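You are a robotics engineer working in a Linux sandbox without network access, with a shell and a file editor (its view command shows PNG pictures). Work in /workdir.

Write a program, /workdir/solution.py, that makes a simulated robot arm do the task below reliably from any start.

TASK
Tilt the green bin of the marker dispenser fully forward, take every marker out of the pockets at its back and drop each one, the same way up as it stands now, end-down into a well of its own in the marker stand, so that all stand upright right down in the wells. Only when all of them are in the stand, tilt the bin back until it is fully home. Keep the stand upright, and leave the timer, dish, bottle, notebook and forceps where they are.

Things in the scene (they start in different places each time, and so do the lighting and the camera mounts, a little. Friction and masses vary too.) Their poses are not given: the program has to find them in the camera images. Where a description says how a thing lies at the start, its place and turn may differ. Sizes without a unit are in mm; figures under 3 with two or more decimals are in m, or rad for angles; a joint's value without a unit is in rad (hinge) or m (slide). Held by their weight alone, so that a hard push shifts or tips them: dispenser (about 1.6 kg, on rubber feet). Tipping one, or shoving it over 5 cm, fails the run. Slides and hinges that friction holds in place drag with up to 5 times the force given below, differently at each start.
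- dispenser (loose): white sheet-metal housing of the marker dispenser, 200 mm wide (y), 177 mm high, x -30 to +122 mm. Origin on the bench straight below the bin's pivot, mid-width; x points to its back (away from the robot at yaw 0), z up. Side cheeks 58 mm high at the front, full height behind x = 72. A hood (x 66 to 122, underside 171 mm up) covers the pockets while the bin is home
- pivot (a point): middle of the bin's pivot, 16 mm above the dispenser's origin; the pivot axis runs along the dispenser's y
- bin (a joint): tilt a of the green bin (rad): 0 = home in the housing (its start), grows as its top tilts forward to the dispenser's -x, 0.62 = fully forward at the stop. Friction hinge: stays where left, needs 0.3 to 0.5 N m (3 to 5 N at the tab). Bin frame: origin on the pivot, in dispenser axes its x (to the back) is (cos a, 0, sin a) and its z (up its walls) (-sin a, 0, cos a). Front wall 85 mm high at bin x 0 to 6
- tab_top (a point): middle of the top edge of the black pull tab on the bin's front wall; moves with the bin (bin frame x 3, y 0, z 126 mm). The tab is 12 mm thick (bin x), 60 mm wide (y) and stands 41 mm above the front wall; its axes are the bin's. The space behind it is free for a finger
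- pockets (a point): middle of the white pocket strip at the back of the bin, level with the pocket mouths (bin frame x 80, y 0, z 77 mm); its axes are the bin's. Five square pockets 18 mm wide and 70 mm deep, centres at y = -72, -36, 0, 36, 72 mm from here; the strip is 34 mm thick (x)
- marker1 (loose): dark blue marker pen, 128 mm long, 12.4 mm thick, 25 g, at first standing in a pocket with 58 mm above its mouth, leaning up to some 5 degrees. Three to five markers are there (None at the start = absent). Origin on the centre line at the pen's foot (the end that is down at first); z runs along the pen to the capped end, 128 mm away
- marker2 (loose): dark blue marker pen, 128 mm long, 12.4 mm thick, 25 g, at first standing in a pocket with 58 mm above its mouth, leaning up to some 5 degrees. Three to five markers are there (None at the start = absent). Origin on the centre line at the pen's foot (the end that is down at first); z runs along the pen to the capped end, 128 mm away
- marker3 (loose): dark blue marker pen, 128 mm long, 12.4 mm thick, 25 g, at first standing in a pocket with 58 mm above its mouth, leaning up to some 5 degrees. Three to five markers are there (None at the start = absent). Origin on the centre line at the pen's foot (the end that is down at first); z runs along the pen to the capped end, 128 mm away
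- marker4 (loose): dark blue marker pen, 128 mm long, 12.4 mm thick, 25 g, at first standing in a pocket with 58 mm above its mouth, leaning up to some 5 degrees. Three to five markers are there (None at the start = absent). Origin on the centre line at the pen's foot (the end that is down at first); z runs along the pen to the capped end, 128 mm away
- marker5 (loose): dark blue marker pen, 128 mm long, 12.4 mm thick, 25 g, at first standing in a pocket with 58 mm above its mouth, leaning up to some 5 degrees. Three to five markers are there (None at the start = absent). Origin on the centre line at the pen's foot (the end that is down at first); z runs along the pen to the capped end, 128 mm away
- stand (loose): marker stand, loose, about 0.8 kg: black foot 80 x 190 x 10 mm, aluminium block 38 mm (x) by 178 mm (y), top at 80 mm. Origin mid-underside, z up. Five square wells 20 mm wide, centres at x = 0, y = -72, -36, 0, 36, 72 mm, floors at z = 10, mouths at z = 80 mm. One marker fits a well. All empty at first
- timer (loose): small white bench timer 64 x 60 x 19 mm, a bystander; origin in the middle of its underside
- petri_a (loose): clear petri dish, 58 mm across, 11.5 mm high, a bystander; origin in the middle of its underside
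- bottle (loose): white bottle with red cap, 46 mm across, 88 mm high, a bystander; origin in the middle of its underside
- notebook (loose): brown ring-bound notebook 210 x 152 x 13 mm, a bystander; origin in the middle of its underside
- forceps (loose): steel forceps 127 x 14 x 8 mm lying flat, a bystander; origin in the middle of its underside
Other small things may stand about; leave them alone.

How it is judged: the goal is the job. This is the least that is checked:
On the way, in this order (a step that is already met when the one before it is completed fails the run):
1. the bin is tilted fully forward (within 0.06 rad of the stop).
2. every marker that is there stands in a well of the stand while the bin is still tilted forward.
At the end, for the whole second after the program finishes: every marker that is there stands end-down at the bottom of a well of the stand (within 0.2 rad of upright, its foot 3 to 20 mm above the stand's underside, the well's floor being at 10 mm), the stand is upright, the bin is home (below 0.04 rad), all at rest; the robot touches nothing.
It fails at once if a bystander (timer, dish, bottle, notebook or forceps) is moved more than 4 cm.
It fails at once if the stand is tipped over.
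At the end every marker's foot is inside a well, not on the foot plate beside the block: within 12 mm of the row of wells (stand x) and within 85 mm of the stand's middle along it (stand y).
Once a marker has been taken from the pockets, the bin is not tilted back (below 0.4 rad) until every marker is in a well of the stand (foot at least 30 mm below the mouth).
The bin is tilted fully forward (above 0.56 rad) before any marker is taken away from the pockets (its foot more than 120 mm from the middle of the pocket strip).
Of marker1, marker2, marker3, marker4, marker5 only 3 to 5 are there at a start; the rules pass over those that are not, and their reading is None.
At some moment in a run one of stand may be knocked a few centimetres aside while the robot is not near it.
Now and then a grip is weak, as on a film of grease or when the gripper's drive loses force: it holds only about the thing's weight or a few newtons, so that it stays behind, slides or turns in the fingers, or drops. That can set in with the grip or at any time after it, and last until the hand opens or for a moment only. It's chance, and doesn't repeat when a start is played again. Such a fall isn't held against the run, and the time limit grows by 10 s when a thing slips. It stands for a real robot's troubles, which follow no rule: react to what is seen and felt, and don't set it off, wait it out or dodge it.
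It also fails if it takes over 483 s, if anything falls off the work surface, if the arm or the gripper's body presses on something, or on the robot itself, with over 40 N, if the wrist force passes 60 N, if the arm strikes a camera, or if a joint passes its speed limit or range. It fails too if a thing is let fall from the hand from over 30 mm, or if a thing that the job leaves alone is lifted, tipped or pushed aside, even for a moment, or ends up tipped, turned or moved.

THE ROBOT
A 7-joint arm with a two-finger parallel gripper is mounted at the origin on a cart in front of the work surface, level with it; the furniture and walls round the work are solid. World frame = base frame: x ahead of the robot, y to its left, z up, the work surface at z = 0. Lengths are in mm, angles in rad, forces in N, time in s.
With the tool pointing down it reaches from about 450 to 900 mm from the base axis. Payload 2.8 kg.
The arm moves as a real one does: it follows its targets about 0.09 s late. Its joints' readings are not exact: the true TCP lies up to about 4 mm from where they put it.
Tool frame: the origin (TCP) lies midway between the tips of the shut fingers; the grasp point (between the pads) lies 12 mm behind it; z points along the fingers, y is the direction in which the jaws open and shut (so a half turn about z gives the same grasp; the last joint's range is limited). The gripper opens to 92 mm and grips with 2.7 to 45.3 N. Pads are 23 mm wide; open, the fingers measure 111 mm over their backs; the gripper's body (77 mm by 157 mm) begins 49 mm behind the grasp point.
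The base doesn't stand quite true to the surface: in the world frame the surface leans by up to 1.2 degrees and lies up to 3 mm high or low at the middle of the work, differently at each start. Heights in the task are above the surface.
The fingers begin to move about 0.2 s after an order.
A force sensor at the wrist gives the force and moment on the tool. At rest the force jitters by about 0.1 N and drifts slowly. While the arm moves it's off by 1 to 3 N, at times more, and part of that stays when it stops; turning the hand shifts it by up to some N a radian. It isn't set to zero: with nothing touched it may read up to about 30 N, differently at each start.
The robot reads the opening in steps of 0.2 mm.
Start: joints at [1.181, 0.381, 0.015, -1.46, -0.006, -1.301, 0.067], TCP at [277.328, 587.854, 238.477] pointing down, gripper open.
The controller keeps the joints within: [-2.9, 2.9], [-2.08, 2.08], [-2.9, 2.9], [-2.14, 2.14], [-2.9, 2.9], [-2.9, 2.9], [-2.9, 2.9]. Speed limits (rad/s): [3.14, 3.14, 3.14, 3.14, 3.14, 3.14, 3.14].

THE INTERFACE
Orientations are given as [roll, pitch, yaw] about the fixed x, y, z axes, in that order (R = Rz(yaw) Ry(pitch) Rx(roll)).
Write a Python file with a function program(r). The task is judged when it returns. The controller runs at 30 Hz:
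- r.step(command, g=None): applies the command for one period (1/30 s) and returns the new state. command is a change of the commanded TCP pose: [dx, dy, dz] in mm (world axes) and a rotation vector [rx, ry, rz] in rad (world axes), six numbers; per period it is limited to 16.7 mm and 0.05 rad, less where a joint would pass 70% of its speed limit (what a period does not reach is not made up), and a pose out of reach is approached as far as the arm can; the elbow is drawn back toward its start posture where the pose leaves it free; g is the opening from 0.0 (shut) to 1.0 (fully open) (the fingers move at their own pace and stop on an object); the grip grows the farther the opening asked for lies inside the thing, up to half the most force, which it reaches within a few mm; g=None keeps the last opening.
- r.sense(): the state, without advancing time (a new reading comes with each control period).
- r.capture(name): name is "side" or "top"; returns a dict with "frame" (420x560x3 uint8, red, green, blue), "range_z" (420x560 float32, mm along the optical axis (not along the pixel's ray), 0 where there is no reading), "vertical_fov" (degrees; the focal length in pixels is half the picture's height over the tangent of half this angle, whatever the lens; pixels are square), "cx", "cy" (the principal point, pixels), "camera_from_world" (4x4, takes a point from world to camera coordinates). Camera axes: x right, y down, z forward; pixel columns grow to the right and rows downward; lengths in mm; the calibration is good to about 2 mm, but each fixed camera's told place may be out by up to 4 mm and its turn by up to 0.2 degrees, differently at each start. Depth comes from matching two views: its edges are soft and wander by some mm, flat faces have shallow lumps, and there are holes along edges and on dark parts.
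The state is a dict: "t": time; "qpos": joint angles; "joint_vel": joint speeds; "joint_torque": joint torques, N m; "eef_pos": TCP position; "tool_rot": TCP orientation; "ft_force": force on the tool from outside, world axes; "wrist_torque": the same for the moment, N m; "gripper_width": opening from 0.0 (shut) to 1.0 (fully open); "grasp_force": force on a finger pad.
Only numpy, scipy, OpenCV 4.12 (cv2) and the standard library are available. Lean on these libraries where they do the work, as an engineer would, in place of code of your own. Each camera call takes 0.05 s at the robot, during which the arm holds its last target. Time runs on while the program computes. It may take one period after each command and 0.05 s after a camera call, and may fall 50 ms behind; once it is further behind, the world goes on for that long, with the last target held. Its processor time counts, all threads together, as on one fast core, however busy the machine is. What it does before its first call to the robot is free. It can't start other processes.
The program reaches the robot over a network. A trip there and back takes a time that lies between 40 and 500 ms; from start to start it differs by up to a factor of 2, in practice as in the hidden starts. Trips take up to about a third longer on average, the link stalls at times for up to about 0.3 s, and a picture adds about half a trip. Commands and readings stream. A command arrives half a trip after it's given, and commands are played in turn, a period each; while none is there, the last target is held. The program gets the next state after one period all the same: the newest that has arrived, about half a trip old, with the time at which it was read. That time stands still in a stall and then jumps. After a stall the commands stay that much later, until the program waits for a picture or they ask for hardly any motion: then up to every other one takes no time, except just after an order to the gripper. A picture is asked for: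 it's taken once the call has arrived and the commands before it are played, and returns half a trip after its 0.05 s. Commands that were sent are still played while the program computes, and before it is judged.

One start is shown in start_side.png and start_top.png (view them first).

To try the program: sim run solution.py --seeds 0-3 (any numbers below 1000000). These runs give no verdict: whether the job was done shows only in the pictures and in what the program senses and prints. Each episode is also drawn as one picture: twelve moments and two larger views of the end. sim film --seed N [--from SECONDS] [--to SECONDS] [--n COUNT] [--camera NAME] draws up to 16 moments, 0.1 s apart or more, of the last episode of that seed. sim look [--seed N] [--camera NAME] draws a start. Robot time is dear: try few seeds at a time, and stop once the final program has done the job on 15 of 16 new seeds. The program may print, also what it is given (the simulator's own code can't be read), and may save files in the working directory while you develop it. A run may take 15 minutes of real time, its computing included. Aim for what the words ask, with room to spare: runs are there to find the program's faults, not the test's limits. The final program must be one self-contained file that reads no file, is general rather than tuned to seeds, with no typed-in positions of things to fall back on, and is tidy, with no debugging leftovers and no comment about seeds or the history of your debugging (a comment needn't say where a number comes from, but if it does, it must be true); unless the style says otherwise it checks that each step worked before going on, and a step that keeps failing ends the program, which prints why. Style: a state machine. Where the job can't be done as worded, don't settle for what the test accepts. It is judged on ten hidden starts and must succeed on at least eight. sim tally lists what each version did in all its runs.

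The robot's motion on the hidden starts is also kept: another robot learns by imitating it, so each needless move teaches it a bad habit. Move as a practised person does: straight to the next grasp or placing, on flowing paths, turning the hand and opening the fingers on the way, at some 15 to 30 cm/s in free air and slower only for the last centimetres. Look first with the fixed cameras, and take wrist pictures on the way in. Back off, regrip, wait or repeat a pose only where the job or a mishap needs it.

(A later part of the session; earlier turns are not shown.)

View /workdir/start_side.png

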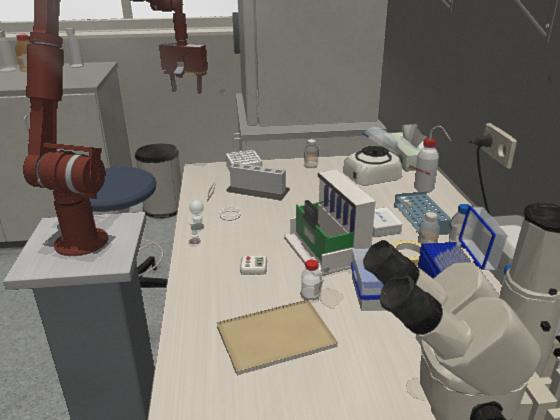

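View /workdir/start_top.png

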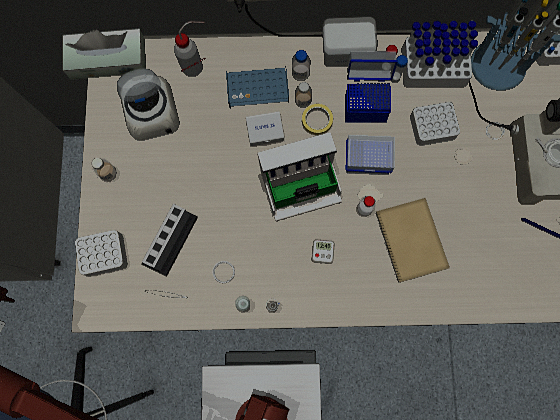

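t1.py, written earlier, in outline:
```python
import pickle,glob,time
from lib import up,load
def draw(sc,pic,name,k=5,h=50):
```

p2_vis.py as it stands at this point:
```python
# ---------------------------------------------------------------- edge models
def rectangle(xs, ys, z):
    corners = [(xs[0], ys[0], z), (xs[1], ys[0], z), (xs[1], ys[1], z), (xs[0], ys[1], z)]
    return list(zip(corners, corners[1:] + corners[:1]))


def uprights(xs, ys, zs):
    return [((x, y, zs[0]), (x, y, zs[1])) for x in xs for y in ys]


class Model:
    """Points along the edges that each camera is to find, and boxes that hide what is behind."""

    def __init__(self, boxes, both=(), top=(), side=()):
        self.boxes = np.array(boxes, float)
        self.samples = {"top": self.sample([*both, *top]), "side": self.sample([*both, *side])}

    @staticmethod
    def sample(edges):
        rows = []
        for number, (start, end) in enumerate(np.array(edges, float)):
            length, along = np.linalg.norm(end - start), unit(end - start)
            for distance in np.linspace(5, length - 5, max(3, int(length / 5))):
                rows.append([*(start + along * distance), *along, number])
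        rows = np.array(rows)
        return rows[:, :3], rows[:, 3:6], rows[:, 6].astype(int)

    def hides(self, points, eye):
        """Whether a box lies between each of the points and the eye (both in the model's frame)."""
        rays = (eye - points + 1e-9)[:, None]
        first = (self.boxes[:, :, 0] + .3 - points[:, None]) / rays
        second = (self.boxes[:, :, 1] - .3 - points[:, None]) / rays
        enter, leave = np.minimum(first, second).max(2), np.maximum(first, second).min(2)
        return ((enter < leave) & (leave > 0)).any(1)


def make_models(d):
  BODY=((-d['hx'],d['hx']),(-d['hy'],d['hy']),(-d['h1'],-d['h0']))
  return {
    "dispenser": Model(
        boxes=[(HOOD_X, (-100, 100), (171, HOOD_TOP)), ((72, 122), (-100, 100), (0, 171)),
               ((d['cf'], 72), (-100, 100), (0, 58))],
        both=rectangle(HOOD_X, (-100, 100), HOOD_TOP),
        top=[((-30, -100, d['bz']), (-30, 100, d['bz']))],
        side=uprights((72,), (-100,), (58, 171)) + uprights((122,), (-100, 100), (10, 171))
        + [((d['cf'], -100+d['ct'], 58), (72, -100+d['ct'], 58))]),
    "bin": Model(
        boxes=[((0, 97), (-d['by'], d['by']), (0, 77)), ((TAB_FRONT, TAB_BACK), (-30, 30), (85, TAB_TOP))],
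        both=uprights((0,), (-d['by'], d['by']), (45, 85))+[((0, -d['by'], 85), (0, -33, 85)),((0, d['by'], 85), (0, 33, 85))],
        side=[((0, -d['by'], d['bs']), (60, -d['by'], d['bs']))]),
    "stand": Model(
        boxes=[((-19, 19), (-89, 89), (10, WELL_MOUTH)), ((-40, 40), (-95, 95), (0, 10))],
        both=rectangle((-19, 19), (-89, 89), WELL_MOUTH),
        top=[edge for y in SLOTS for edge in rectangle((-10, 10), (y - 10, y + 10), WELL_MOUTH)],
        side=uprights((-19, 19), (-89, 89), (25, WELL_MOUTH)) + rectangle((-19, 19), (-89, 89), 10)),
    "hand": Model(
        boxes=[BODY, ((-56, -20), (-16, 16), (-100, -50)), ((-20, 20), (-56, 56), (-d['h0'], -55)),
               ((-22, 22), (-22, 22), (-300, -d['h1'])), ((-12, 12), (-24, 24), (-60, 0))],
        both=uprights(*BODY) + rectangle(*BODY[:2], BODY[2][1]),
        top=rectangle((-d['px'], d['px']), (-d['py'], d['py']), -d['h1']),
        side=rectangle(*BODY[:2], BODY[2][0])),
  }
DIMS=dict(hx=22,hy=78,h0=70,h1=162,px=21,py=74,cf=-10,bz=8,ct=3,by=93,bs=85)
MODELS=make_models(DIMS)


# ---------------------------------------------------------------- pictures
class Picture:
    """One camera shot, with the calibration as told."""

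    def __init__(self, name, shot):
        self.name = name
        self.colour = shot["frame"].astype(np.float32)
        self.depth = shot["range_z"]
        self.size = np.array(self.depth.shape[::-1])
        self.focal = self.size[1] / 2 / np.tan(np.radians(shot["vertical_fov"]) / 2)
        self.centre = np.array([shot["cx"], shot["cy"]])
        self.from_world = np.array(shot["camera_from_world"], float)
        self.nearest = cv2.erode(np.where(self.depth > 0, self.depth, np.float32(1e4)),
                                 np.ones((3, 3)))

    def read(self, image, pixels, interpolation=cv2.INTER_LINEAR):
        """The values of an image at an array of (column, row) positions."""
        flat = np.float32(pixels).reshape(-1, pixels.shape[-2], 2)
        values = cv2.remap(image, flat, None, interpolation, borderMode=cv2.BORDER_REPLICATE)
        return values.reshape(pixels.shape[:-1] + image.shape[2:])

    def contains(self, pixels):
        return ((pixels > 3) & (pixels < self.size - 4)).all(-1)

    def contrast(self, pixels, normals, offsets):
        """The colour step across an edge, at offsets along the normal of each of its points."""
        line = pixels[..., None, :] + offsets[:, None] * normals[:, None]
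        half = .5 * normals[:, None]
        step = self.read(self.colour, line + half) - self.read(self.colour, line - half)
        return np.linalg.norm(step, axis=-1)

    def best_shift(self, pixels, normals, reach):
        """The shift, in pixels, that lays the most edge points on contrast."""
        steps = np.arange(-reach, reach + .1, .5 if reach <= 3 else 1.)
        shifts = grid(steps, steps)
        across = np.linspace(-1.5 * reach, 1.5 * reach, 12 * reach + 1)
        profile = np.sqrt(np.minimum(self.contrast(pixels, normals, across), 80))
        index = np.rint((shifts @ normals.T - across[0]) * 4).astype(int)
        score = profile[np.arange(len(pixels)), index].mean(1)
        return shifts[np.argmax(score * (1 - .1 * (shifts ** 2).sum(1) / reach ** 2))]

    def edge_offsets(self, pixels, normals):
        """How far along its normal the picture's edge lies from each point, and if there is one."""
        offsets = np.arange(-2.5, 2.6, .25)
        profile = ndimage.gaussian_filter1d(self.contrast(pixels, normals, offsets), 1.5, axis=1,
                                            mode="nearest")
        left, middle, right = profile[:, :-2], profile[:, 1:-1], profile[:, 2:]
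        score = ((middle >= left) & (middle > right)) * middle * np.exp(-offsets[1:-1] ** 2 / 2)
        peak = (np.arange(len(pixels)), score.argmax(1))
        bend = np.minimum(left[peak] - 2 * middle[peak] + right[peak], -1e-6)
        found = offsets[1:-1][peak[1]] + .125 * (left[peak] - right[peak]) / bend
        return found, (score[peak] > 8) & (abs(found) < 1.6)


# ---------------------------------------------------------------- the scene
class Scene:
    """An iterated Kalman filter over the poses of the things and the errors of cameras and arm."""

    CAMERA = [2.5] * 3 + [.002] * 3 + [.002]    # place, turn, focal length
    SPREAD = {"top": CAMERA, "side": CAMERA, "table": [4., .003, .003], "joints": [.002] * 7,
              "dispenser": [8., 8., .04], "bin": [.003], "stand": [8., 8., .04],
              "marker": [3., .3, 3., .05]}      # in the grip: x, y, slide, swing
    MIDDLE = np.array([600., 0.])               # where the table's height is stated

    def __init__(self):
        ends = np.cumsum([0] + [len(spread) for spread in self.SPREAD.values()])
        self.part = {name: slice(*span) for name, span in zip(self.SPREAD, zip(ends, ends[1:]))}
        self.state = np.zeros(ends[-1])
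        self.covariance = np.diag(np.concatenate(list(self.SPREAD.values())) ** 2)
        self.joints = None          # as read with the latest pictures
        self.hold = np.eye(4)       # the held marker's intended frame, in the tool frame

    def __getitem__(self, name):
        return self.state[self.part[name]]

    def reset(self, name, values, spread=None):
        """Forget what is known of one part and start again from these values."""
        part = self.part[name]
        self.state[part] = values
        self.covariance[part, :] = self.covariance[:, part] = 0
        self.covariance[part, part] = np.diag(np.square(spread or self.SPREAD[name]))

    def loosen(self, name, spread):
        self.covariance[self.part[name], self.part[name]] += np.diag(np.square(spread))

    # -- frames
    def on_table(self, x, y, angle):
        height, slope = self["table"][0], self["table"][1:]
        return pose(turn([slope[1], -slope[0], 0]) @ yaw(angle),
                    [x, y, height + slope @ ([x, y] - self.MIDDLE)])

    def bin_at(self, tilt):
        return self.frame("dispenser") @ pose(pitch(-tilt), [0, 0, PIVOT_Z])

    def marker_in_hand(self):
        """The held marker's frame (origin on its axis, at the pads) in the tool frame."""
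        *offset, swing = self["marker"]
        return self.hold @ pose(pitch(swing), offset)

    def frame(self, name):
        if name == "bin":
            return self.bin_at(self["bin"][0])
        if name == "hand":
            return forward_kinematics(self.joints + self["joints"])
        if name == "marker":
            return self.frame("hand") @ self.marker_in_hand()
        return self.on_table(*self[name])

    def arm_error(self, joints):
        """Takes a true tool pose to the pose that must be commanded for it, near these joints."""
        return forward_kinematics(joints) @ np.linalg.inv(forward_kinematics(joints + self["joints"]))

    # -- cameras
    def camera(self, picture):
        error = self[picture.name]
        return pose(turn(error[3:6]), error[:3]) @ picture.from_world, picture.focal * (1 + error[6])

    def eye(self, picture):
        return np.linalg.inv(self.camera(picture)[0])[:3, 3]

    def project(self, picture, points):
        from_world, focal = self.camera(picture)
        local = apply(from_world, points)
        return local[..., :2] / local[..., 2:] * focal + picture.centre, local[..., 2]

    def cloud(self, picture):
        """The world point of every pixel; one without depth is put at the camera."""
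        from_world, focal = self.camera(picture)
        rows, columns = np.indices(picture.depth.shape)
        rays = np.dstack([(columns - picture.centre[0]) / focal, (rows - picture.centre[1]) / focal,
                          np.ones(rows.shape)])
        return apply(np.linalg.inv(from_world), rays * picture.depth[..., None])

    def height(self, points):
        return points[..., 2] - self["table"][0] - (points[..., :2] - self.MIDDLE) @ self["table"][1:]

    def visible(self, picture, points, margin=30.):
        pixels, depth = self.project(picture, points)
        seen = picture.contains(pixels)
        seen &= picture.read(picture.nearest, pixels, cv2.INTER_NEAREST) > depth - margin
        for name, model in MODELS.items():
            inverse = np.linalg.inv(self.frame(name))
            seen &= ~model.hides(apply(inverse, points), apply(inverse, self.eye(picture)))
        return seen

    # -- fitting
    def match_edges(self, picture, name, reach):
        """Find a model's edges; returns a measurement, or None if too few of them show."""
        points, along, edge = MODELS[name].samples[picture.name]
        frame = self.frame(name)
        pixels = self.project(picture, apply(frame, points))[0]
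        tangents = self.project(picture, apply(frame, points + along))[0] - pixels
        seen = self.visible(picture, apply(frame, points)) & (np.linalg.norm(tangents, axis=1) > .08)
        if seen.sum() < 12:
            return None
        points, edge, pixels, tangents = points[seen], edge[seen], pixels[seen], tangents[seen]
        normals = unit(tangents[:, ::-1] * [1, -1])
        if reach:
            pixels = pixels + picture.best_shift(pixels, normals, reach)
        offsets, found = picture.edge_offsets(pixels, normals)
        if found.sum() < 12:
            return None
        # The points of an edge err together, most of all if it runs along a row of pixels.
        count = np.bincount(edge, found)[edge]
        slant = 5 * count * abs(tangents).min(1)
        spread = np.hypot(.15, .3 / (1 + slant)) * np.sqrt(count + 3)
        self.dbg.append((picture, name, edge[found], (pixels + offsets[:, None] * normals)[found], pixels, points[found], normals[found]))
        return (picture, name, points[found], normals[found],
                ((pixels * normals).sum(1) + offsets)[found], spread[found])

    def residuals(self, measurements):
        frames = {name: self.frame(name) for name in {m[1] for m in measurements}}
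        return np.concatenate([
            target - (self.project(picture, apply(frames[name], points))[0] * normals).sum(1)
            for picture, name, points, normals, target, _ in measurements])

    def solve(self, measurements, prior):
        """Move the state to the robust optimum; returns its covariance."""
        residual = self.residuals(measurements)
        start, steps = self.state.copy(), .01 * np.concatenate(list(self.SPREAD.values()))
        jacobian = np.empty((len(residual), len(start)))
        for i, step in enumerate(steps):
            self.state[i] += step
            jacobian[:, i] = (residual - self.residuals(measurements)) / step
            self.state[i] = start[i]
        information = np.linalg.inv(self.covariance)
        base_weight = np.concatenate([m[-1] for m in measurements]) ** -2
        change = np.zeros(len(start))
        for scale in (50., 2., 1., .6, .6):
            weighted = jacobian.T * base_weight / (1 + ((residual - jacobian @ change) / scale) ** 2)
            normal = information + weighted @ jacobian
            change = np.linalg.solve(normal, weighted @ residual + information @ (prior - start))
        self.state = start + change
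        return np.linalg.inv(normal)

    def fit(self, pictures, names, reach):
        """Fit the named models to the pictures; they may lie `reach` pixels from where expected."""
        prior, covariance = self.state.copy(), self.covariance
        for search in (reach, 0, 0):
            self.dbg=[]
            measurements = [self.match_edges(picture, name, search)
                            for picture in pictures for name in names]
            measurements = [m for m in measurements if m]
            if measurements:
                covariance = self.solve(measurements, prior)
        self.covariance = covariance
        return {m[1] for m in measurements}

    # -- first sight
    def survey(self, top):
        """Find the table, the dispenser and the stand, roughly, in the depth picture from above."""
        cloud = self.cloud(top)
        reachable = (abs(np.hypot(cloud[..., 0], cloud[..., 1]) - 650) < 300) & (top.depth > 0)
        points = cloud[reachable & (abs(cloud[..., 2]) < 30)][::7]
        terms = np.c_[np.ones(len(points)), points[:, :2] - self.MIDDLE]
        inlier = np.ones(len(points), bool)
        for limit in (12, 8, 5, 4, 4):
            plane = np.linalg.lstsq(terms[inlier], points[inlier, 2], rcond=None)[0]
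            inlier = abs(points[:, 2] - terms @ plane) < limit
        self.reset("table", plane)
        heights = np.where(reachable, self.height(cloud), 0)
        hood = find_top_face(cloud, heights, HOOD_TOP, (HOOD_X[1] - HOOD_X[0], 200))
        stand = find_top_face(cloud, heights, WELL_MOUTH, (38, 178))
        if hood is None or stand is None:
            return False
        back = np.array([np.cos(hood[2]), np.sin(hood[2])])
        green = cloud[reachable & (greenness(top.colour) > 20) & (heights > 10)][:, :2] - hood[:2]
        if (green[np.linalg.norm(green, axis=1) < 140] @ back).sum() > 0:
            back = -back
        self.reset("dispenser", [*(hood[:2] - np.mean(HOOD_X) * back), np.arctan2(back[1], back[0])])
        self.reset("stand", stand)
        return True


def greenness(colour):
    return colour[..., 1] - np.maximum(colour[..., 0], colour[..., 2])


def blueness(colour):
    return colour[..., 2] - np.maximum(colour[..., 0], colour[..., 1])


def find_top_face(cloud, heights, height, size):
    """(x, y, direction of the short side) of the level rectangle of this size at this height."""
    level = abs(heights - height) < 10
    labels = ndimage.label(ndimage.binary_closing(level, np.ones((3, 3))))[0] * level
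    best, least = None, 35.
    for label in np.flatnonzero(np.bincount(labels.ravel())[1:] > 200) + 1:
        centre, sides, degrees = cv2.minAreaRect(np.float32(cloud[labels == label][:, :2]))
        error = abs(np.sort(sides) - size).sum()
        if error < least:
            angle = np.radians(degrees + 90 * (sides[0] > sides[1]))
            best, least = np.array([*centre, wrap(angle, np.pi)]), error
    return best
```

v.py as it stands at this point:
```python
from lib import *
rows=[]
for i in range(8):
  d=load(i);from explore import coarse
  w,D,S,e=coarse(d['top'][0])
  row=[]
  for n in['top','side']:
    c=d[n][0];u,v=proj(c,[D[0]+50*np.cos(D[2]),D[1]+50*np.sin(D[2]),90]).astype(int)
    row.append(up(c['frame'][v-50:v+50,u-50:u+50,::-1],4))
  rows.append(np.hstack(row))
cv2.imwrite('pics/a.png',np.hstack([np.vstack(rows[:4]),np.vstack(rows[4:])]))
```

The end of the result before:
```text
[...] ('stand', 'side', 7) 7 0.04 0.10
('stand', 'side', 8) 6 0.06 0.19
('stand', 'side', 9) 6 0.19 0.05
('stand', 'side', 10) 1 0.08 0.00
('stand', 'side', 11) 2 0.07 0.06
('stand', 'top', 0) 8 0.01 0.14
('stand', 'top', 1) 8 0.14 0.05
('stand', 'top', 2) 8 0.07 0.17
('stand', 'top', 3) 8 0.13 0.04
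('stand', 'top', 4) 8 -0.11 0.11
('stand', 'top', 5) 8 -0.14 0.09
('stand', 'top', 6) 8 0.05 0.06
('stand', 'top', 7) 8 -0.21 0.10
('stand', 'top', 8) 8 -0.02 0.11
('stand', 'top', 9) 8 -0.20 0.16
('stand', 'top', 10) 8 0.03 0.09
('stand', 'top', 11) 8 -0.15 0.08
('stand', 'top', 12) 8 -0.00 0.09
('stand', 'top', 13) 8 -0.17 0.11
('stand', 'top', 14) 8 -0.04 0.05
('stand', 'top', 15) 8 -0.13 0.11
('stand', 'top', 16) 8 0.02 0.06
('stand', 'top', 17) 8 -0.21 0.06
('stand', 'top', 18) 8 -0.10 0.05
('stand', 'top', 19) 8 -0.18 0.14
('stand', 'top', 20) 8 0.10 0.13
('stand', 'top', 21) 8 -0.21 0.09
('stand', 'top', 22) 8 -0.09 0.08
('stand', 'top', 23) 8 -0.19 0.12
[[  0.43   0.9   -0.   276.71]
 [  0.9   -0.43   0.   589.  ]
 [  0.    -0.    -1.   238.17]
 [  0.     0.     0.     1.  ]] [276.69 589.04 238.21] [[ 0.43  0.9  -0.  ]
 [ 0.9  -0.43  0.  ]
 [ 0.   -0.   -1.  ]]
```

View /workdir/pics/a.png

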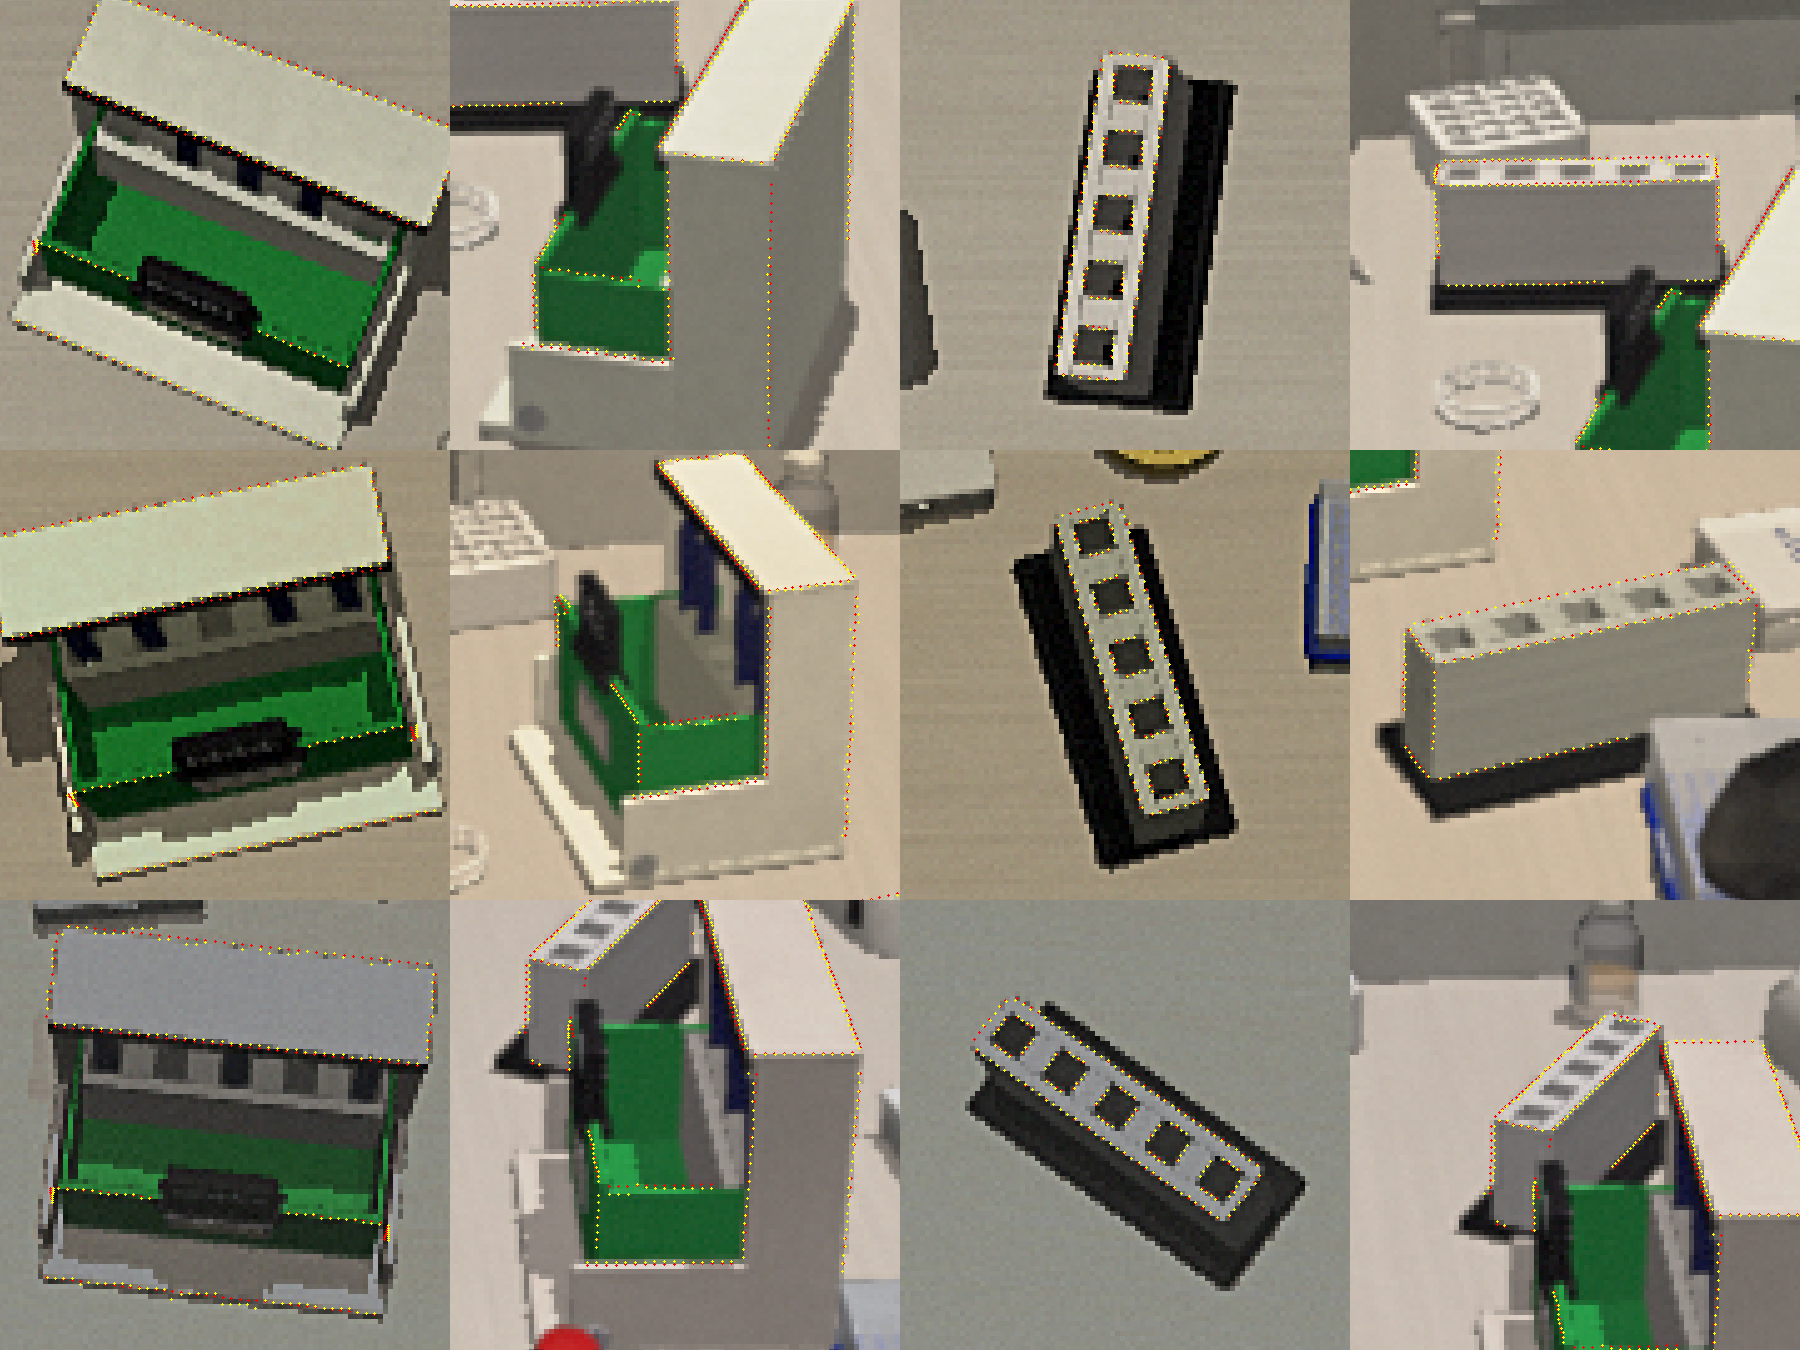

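```bash
cd /workdir; python3 - <<'E'
s=open('p2_vis.py').read()
s=s.replace("both=rectangle(HOOD_X, (-100, 100), HOOD_TOP),","both=rectangle((d['h66'],d['h122']), (-d['hw'], d['hw']), HOOD_TOP),")
s=s.replace("by=93,bs=85)","by=93,bs=86,h66=66,h122=122,hw=101)").replace('shot["frame"].astype(np.float32)','shot["frame"].astype(np.float32)\n        self.light = (self.colour / 128) ** GAM * (128 / GAM)')
s=s.replace("step = self.read(self.colour, line + half) - self.read(self.colour, line - half)","step = self.read(self.light, line + half) - self.read(self.light, line - half)")
s=s.replace("MODELS=make_models(DIMS)","MODELS=make_models(DIMS);GAM=1.")
open('p2_vis.py','w').write(s)
E
cat > t2.py <<'E'
import t1;from t1 import *
pics,log=pickle.load(open(glob.glob('data/ex_*')[0],'rb'))
sc=Scene();sc.joints=pics[0]['s']['qpos'];P=[Picture(n,pics[0][n]) for n in('top','side')];sc.survey(P[0]);sc.fit(P,['dispenser','stand'],5)
rows=[]
for k in [1,3,7,9,10,12]:
    P=[Picture(n,pics[k][n]) for n in('top','side')];sc.joints=pics[k]['s']['qpos'];sc.fit(P,['hand'],5);print(sc['joints']*1000,sc.frame('hand')[:3,3]-pics[k]['s']['eef_pos'])
    rows.append(np.hstack([draw(sc,p,'hand',5,45) for p in P]))
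cv2.imwrite('pics/a.png',np.hstack([np.vstack(rows[:3]),np.vstack(rows[3:])]))
for g in[1,1.5,2.2]:
  t1.GAM=g;acc={}
  for i in range(8):
    d=load(i);P=[Picture(n,d[n][0]) for n in('top','side')];sc=Scene();sc.joints=d['s']['qpos'];sc.survey(P[0]);sc.fit(P,['dispenser','stand'],5);stats(sc,acc)
  print(g,np.sqrt(np.mean(np.concatenate(list(acc.values()))**2)));print(np.array([np.mean(acc[k]) for k in sorted(acc)]))
E
python3 t2.py
```

View /workdir/pics/a.png

```text
[ 0.53  0.01  0.66  1.32 -0.55  1.11 -0.39] [1.02 0.59 0.78]
[ 1.97  0.3  -4.9   8.61 -4.93 -3.24 -1.39] [3.65 2.76 3.67]
[-1.07 -0.42 -5.17  7.56 -5.86 -3.06 -3.72] [ 2.46 -2.88  4.85]
[-1.74 -0.71 -5.17  7.45 -5.66 -2.45 -4.27] [ 3.27 -3.9   4.66]
[-0.92 -1.01 -4.74  6.75 -5.04 -2.65 -4.53] [ 2.91 -3.32  4.51]
[-0.76 -2.54 -4.73  6.16 -5.81 -2.33 -5.12] [ 3.79 -3.5   4.56]
1 0.2711511741093421
[-0.12  0.26  0.07  0.35  0.08  0.04  0.13  0.37  0.35  0.67  0.55  0.54  0.01 -0.09 -0.09 -0.08  0.12 -0.24  0.1   0.19  0.04  0.02  0.17  0.01  0.04 -0.06  0.13  0.05  0.11 -0.17 -0.15  0.09 -0.22
 -0.05 -0.2   0.04 -0.16 -0.01 -0.18 -0.05 -0.13  0.04 -0.23 -0.14 -0.19  0.14 -0.23 -0.14 -0.2 ]
1.5 0.28555788030216445
[-0.08  0.32  0.07  0.41  0.06  0.07  0.11  0.27  0.37  0.67  0.55  0.6   0.01 -0.08 -0.09 -0.05  0.17 -0.22  0.13  0.19  0.01  0.04  0.21 -0.01  0.07 -0.02  0.18  0.06  0.15 -0.24 -0.18  0.02 -0.27
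 -0.11 -0.24 -0.02 -0.18 -0.07 -0.22 -0.1  -0.16 -0.05 -0.25 -0.23 -0.24  0.09 -0.27 -0.2  -0.22]
2.2 0.3092376142346521
[-0.02  0.38  0.08  0.47  0.01  0.08  0.08  0.2   0.38  0.69  0.54  0.68 -0.   -0.09 -0.07 -0.05  0.19 -0.19  0.2   0.19 -0.03  0.09  0.25  0.01  0.14  0.    0.21  0.08  0.18 -0.31 -0.25 -0.04 -0.3
 -0.16 -0.3  -0.07 -0.2  -0.15 -0.27 -0.15 -0.22 -0.13 -0.26 -0.32 -0.3   0.04 -0.31 -0.28 -0.25]
```

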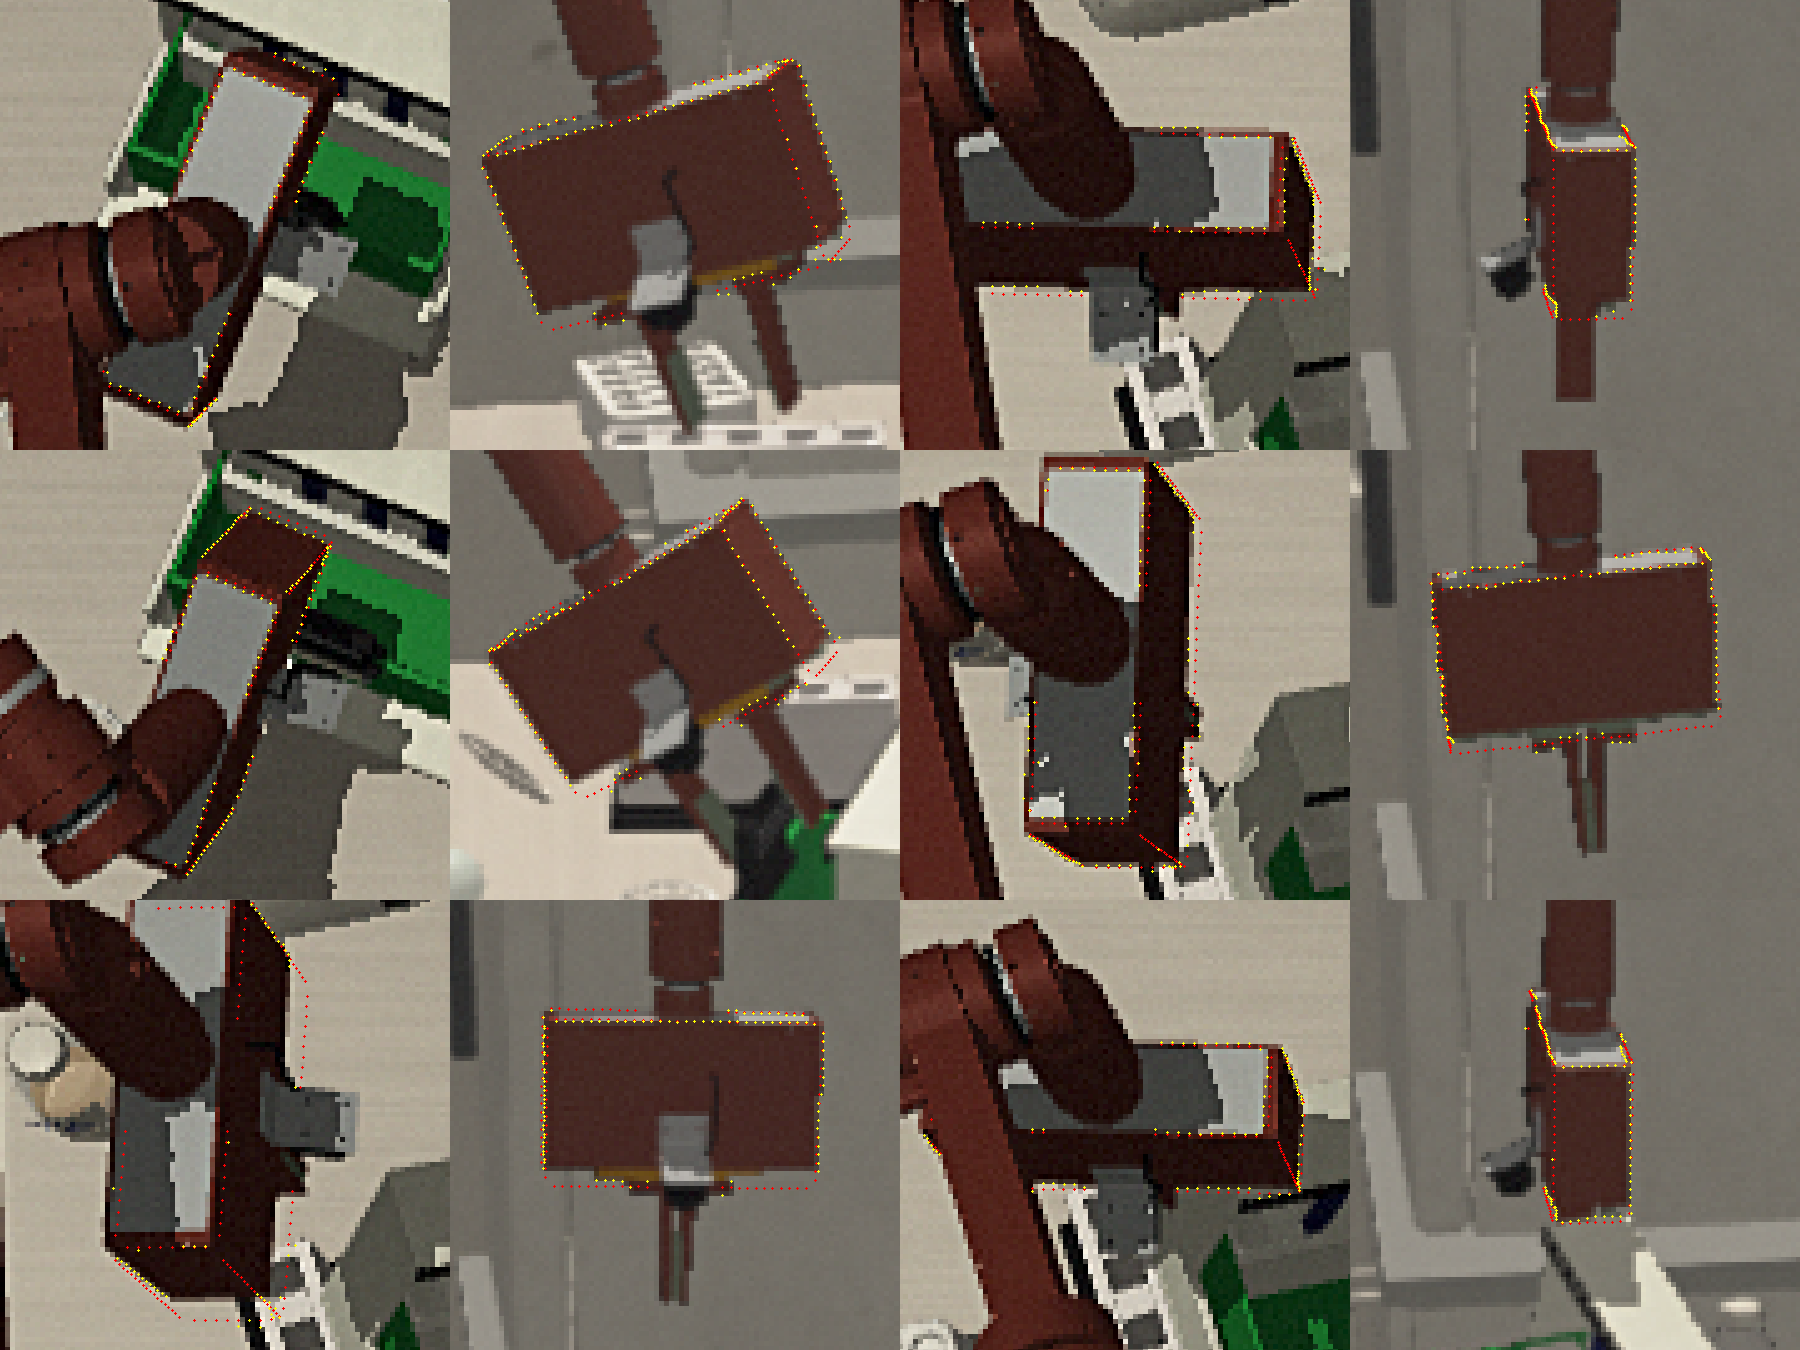

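```bash
cd /workdir; cat > t2.py <<'E'
import t1;from t1 import *
pics,log=pickle.load(open(glob.glob('data/ex_*')[0],'rb'))
D=dict(t1.DIMS,h0=77,h1=164,hw=102)
keys=list(D)
for it in range(7):
    t1.MODELS=M=make_models(D);Ms=[make_models({**D,k:D[k]+.01}) for k in keys];A=[];b=[];acc={}
    def add(sc):
      stats(sc,acc)
      for p,n,e,f,px,pts,nr in sc.dbg:
        pr=lambda x:(sc.project(p,apply(sc.frame(n),x))[0]*nr).sum(1)
        first=lambda m:np.array([m[n].samples[p.name][0][m[n].samples[p.name][2]==k][0] for k in e])
        f0=first(M);A.append(np.stack([(pr(pts+first(m)-f0)-pr(pts))/.01 for m in Ms],1));b.append((f*nr).sum(1)-pr(pts))
    sc=Scene();sc.joints=pics[0]['s']['qpos'];P=[Picture(n,pics[0][n]) for n in('top','side')];sc.survey(P[0]);sc.fit(P,['dispenser','stand'],5);rows=[]
    for k in [1,2,3,4,7,8,9,10,11,12]:
        P=[Picture(n,pics[k][n]) for n in('top','side')];sc.joints=pics[k]['s']['qpos'];sc.fit(P,['hand'],5);add(sc)
        if it==6:print(sc['joints']*1000,sc.frame('hand')[:3,3]-pics[k]['s']['eef_pos'])
        rows.append(np.hstack([draw(sc,p,'hand',5,45) for p in P]))
    for i in range(8):
        d=load(i);P=[Picture(n,d[n][0]) for n in('top','side')];sc=Scene();sc.joints=d['s']['qpos'];sc.survey(P[0]);sc.fit(P,['dispenser','stand','bin'],5);add(sc)
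    A=np.vstack(A);b=np.concatenate(b);w=1/(1+(b/.8)**2)
    x=np.linalg.solve((A.T*w)@A+np.eye(len(keys)),(A.T*w)@b)
    D={k:round(float(D[k]+1.3*v),2) for k,v in zip(keys,x)};print(D,b.std())
cv2.imwrite('pics/a.png',np.hstack([np.vstack(rows[:4]),np.vstack(rows[4:8])]))
for k in sorted(acc):
  if k[0]!='stand':print(k,len(acc[k]),'%.2f %.2f'%(np.mean(acc[k]),np.std(acc[k])))
E
python3 t2.py
```

View /workdir/pics/a.png

```text
{'hx': 21.68, 'hy': 78.29, 'h0': 76.89, 'h1': 163.83, 'px': 20.77, 'py': 73.78, 'cf': -10.0, 'bz': 9.07, 'ct': 4.62, 'by': 93.39, 'bs': 84.77, 'h66': 68.02, 'h122': 120.92, 'hw': 101.3} 0.4654203164685923
{'hx': 21.28, 'hy': 78.26, 'h0': 76.92, 'h1': 163.74, 'px': 20.29, 'py': 72.7, 'cf': -10.0, 'bz': 10.41, 'ct': 5.66, 'by': 93.21, 'bs': 83.47, 'h66': 68.11, 'h122': 121.0, 'hw': 100.38} 0.40371144844356666
{'hx': 21.14, 'hy': 78.23, 'h0': 77.0, 'h1': 163.55, 'px': 20.16, 'py': 72.31, 'cf': -10.0, 'bz': 11.31, 'ct': 6.26, 'by': 93.0, 'bs': 82.82, 'h66': 68.16, 'h122': 121.04, 'hw': 99.89} 0.37943685596591725
{'hx': 21.12, 'hy': 78.2, 'h0': 77.15, 'h1': 163.29, 'px': 20.07, 'py': 72.15, 'cf': -10.0, 'bz': 11.92, 'ct': 6.63, 'by': 92.86, 'bs': 82.14, 'h66': 68.2, 'h122': 121.06, 'hw': 99.59} 0.3772764419017396
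{'hx': 21.15, 'hy': 78.2, 'h0': 77.48, 'h1': 162.98, 'px': 20.04, 'py': 72.05, 'cf': -10.0, 'bz': 12.42, 'ct': 6.87, 'by': 92.72, 'bs': 81.65, 'h66': 68.22, 'h122': 121.05, 'hw': 99.52} 0.37903010135434023
{'hx': 21.25, 'hy': 78.21, 'h0': 78.1, 'h1': 162.61, 'px': 20.02, 'py': 72.01, 'cf': -10.0, 'bz': 12.78, 'ct': 6.87, 'by': 92.62, 'bs': 81.44, 'h66': 68.22, 'h122': 121.05, 'hw': 99.47} 0.37730249901242335
[ 0.17 -0.03  0.27  1.66 -1.19  0.48 -0.61] [1.   0.05 0.97]
[ 0.9  -1.29  0.29  2.23 -2.19 -0.11 -0.84] [1.48 0.44 1.59]
[ 1.49  0.21 -4.6   8.24 -4.62 -3.93 -2.29] [3.38 2.68 3.36]
[-1.06 -3.33 -4.4   5.21 -5.05 -2.48 -4.83] [ 0.99 -0.51  3.89]
[-1.75 -2.74 -4.27  5.27 -5.01 -2.23 -5.73] [ 1.95 -3.36  4.78]
[-1.08 -2.21 -4.04  5.34 -4.27 -1.74 -4.95] [ 2.11 -2.88  4.35]
[-1.   -2.13 -3.97  5.27 -4.05 -1.66 -4.88] [ 2.24 -2.92  4.2 ]
[-0.61 -2.06 -3.83  4.97 -3.83 -1.89 -4.79] [ 2.14 -2.72  4.06]
[-0.68 -2.04 -3.81  4.95 -3.91 -2.02 -4.86] [ 2.69 -2.79  3.71]
[-0.66 -1.84 -3.76  4.97 -3.82 -2.22 -4.84] [ 2.86 -2.65  3.52]
{'hx': 21.37, 'hy': 78.21, 'h0': 78.91, 'h1': 162.18, 'px': 19.99, 'py': 72.0, 'cf': -10.0, 'bz': 13.07, 'ct': 6.84, 'by': 92.57, 'bs': 81.35, 'h66': 68.23, 'h122': 121.05, 'hw': 99.45} 0.3657273696258202
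('bin', 'side', 0) 8 0.02 0.68
('bin', 'side', 1) 7 -0.14 0.71
('bin', 'side', 2) 8 -0.00 0.09
('bin', 'side', 3) 7 -0.25 0.31
('bin', 'side', 4) 8 -0.01 0.19
('bin', 'top', 0) 4 -0.82 0.37
('bin', 'top', 1) 7 -0.25 0.31
('bin', 'top', 2) 8 0.03 0.15
('bin', 'top', 3) 8 0.01 0.04
('dispenser', 'side', 0) 8 -0.18 0.17
('dispenser', 'side', 1) 8 -0.15 0.06
('dispenser', 'side', 2) 8 -0.17 0.19
('dispenser', 'side', 3) 8 -0.02 0.08
('dispenser', 'side', 4) 8 0.06 0.11
('dispenser', 'side', 5) 8 0.10 0.11
('dispenser', 'side', 6) 3 0.21 0.03
('dispenser', 'side', 7) 8 0.03 0.16
('dispenser', 'top', 0) 8 0.20 0.15
('dispenser', 'top', 1) 8 0.14 0.07
('dispenser', 'top', 2) 8 -0.01 0.16
('dispenser', 'top', 3) 8 0.04 0.05
('dispenser', 'top', 4) 8 -0.03 0.05
('hand', 'side', 0) 8 -0.26 0.30
('hand', 'side', 1) 9 -0.20 0.35
('hand', 'side', 2) 2 0.09 0.21
('hand', 'side', 3) 9 0.06 0.24
('hand', 'side', 5) 1 -0.17 0.00
('hand', 'side', 6) 9 -0.21 0.32
('hand', 'side', 7) 9 -0.29 0.42
('hand', 'side', 8) 6 -0.25 0.20
('hand', 'side', 9) 10 -0.35 0.20
('hand', 'side', 10) 8 -0.17 0.22
('hand', 'side', 11) 10 0.06 0.21
('hand', 'top', 0) 8 -0.20 0.34
('hand', 'top', 1) 8 -0.03 0.49
('hand', 'top', 2) 2 0.14 0.48
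('hand', 'top', 3) 6 -0.27 0.49
('hand', 'top', 4) 2 0.36 0.19
('hand', 'top', 5) 1 0.00 0.00
('hand', 'top', 6) 8 -0.08 0.19
('hand', 'top', 7) 9 -0.02 0.64
('hand', 'top', 8) 7 -0.15 0.61
('hand', 'top', 9) 9 0.02 0.40
('hand', 'top', 10) 9 0.01 0.29
('hand', 'top', 11) 10 -0.05 0.69
```

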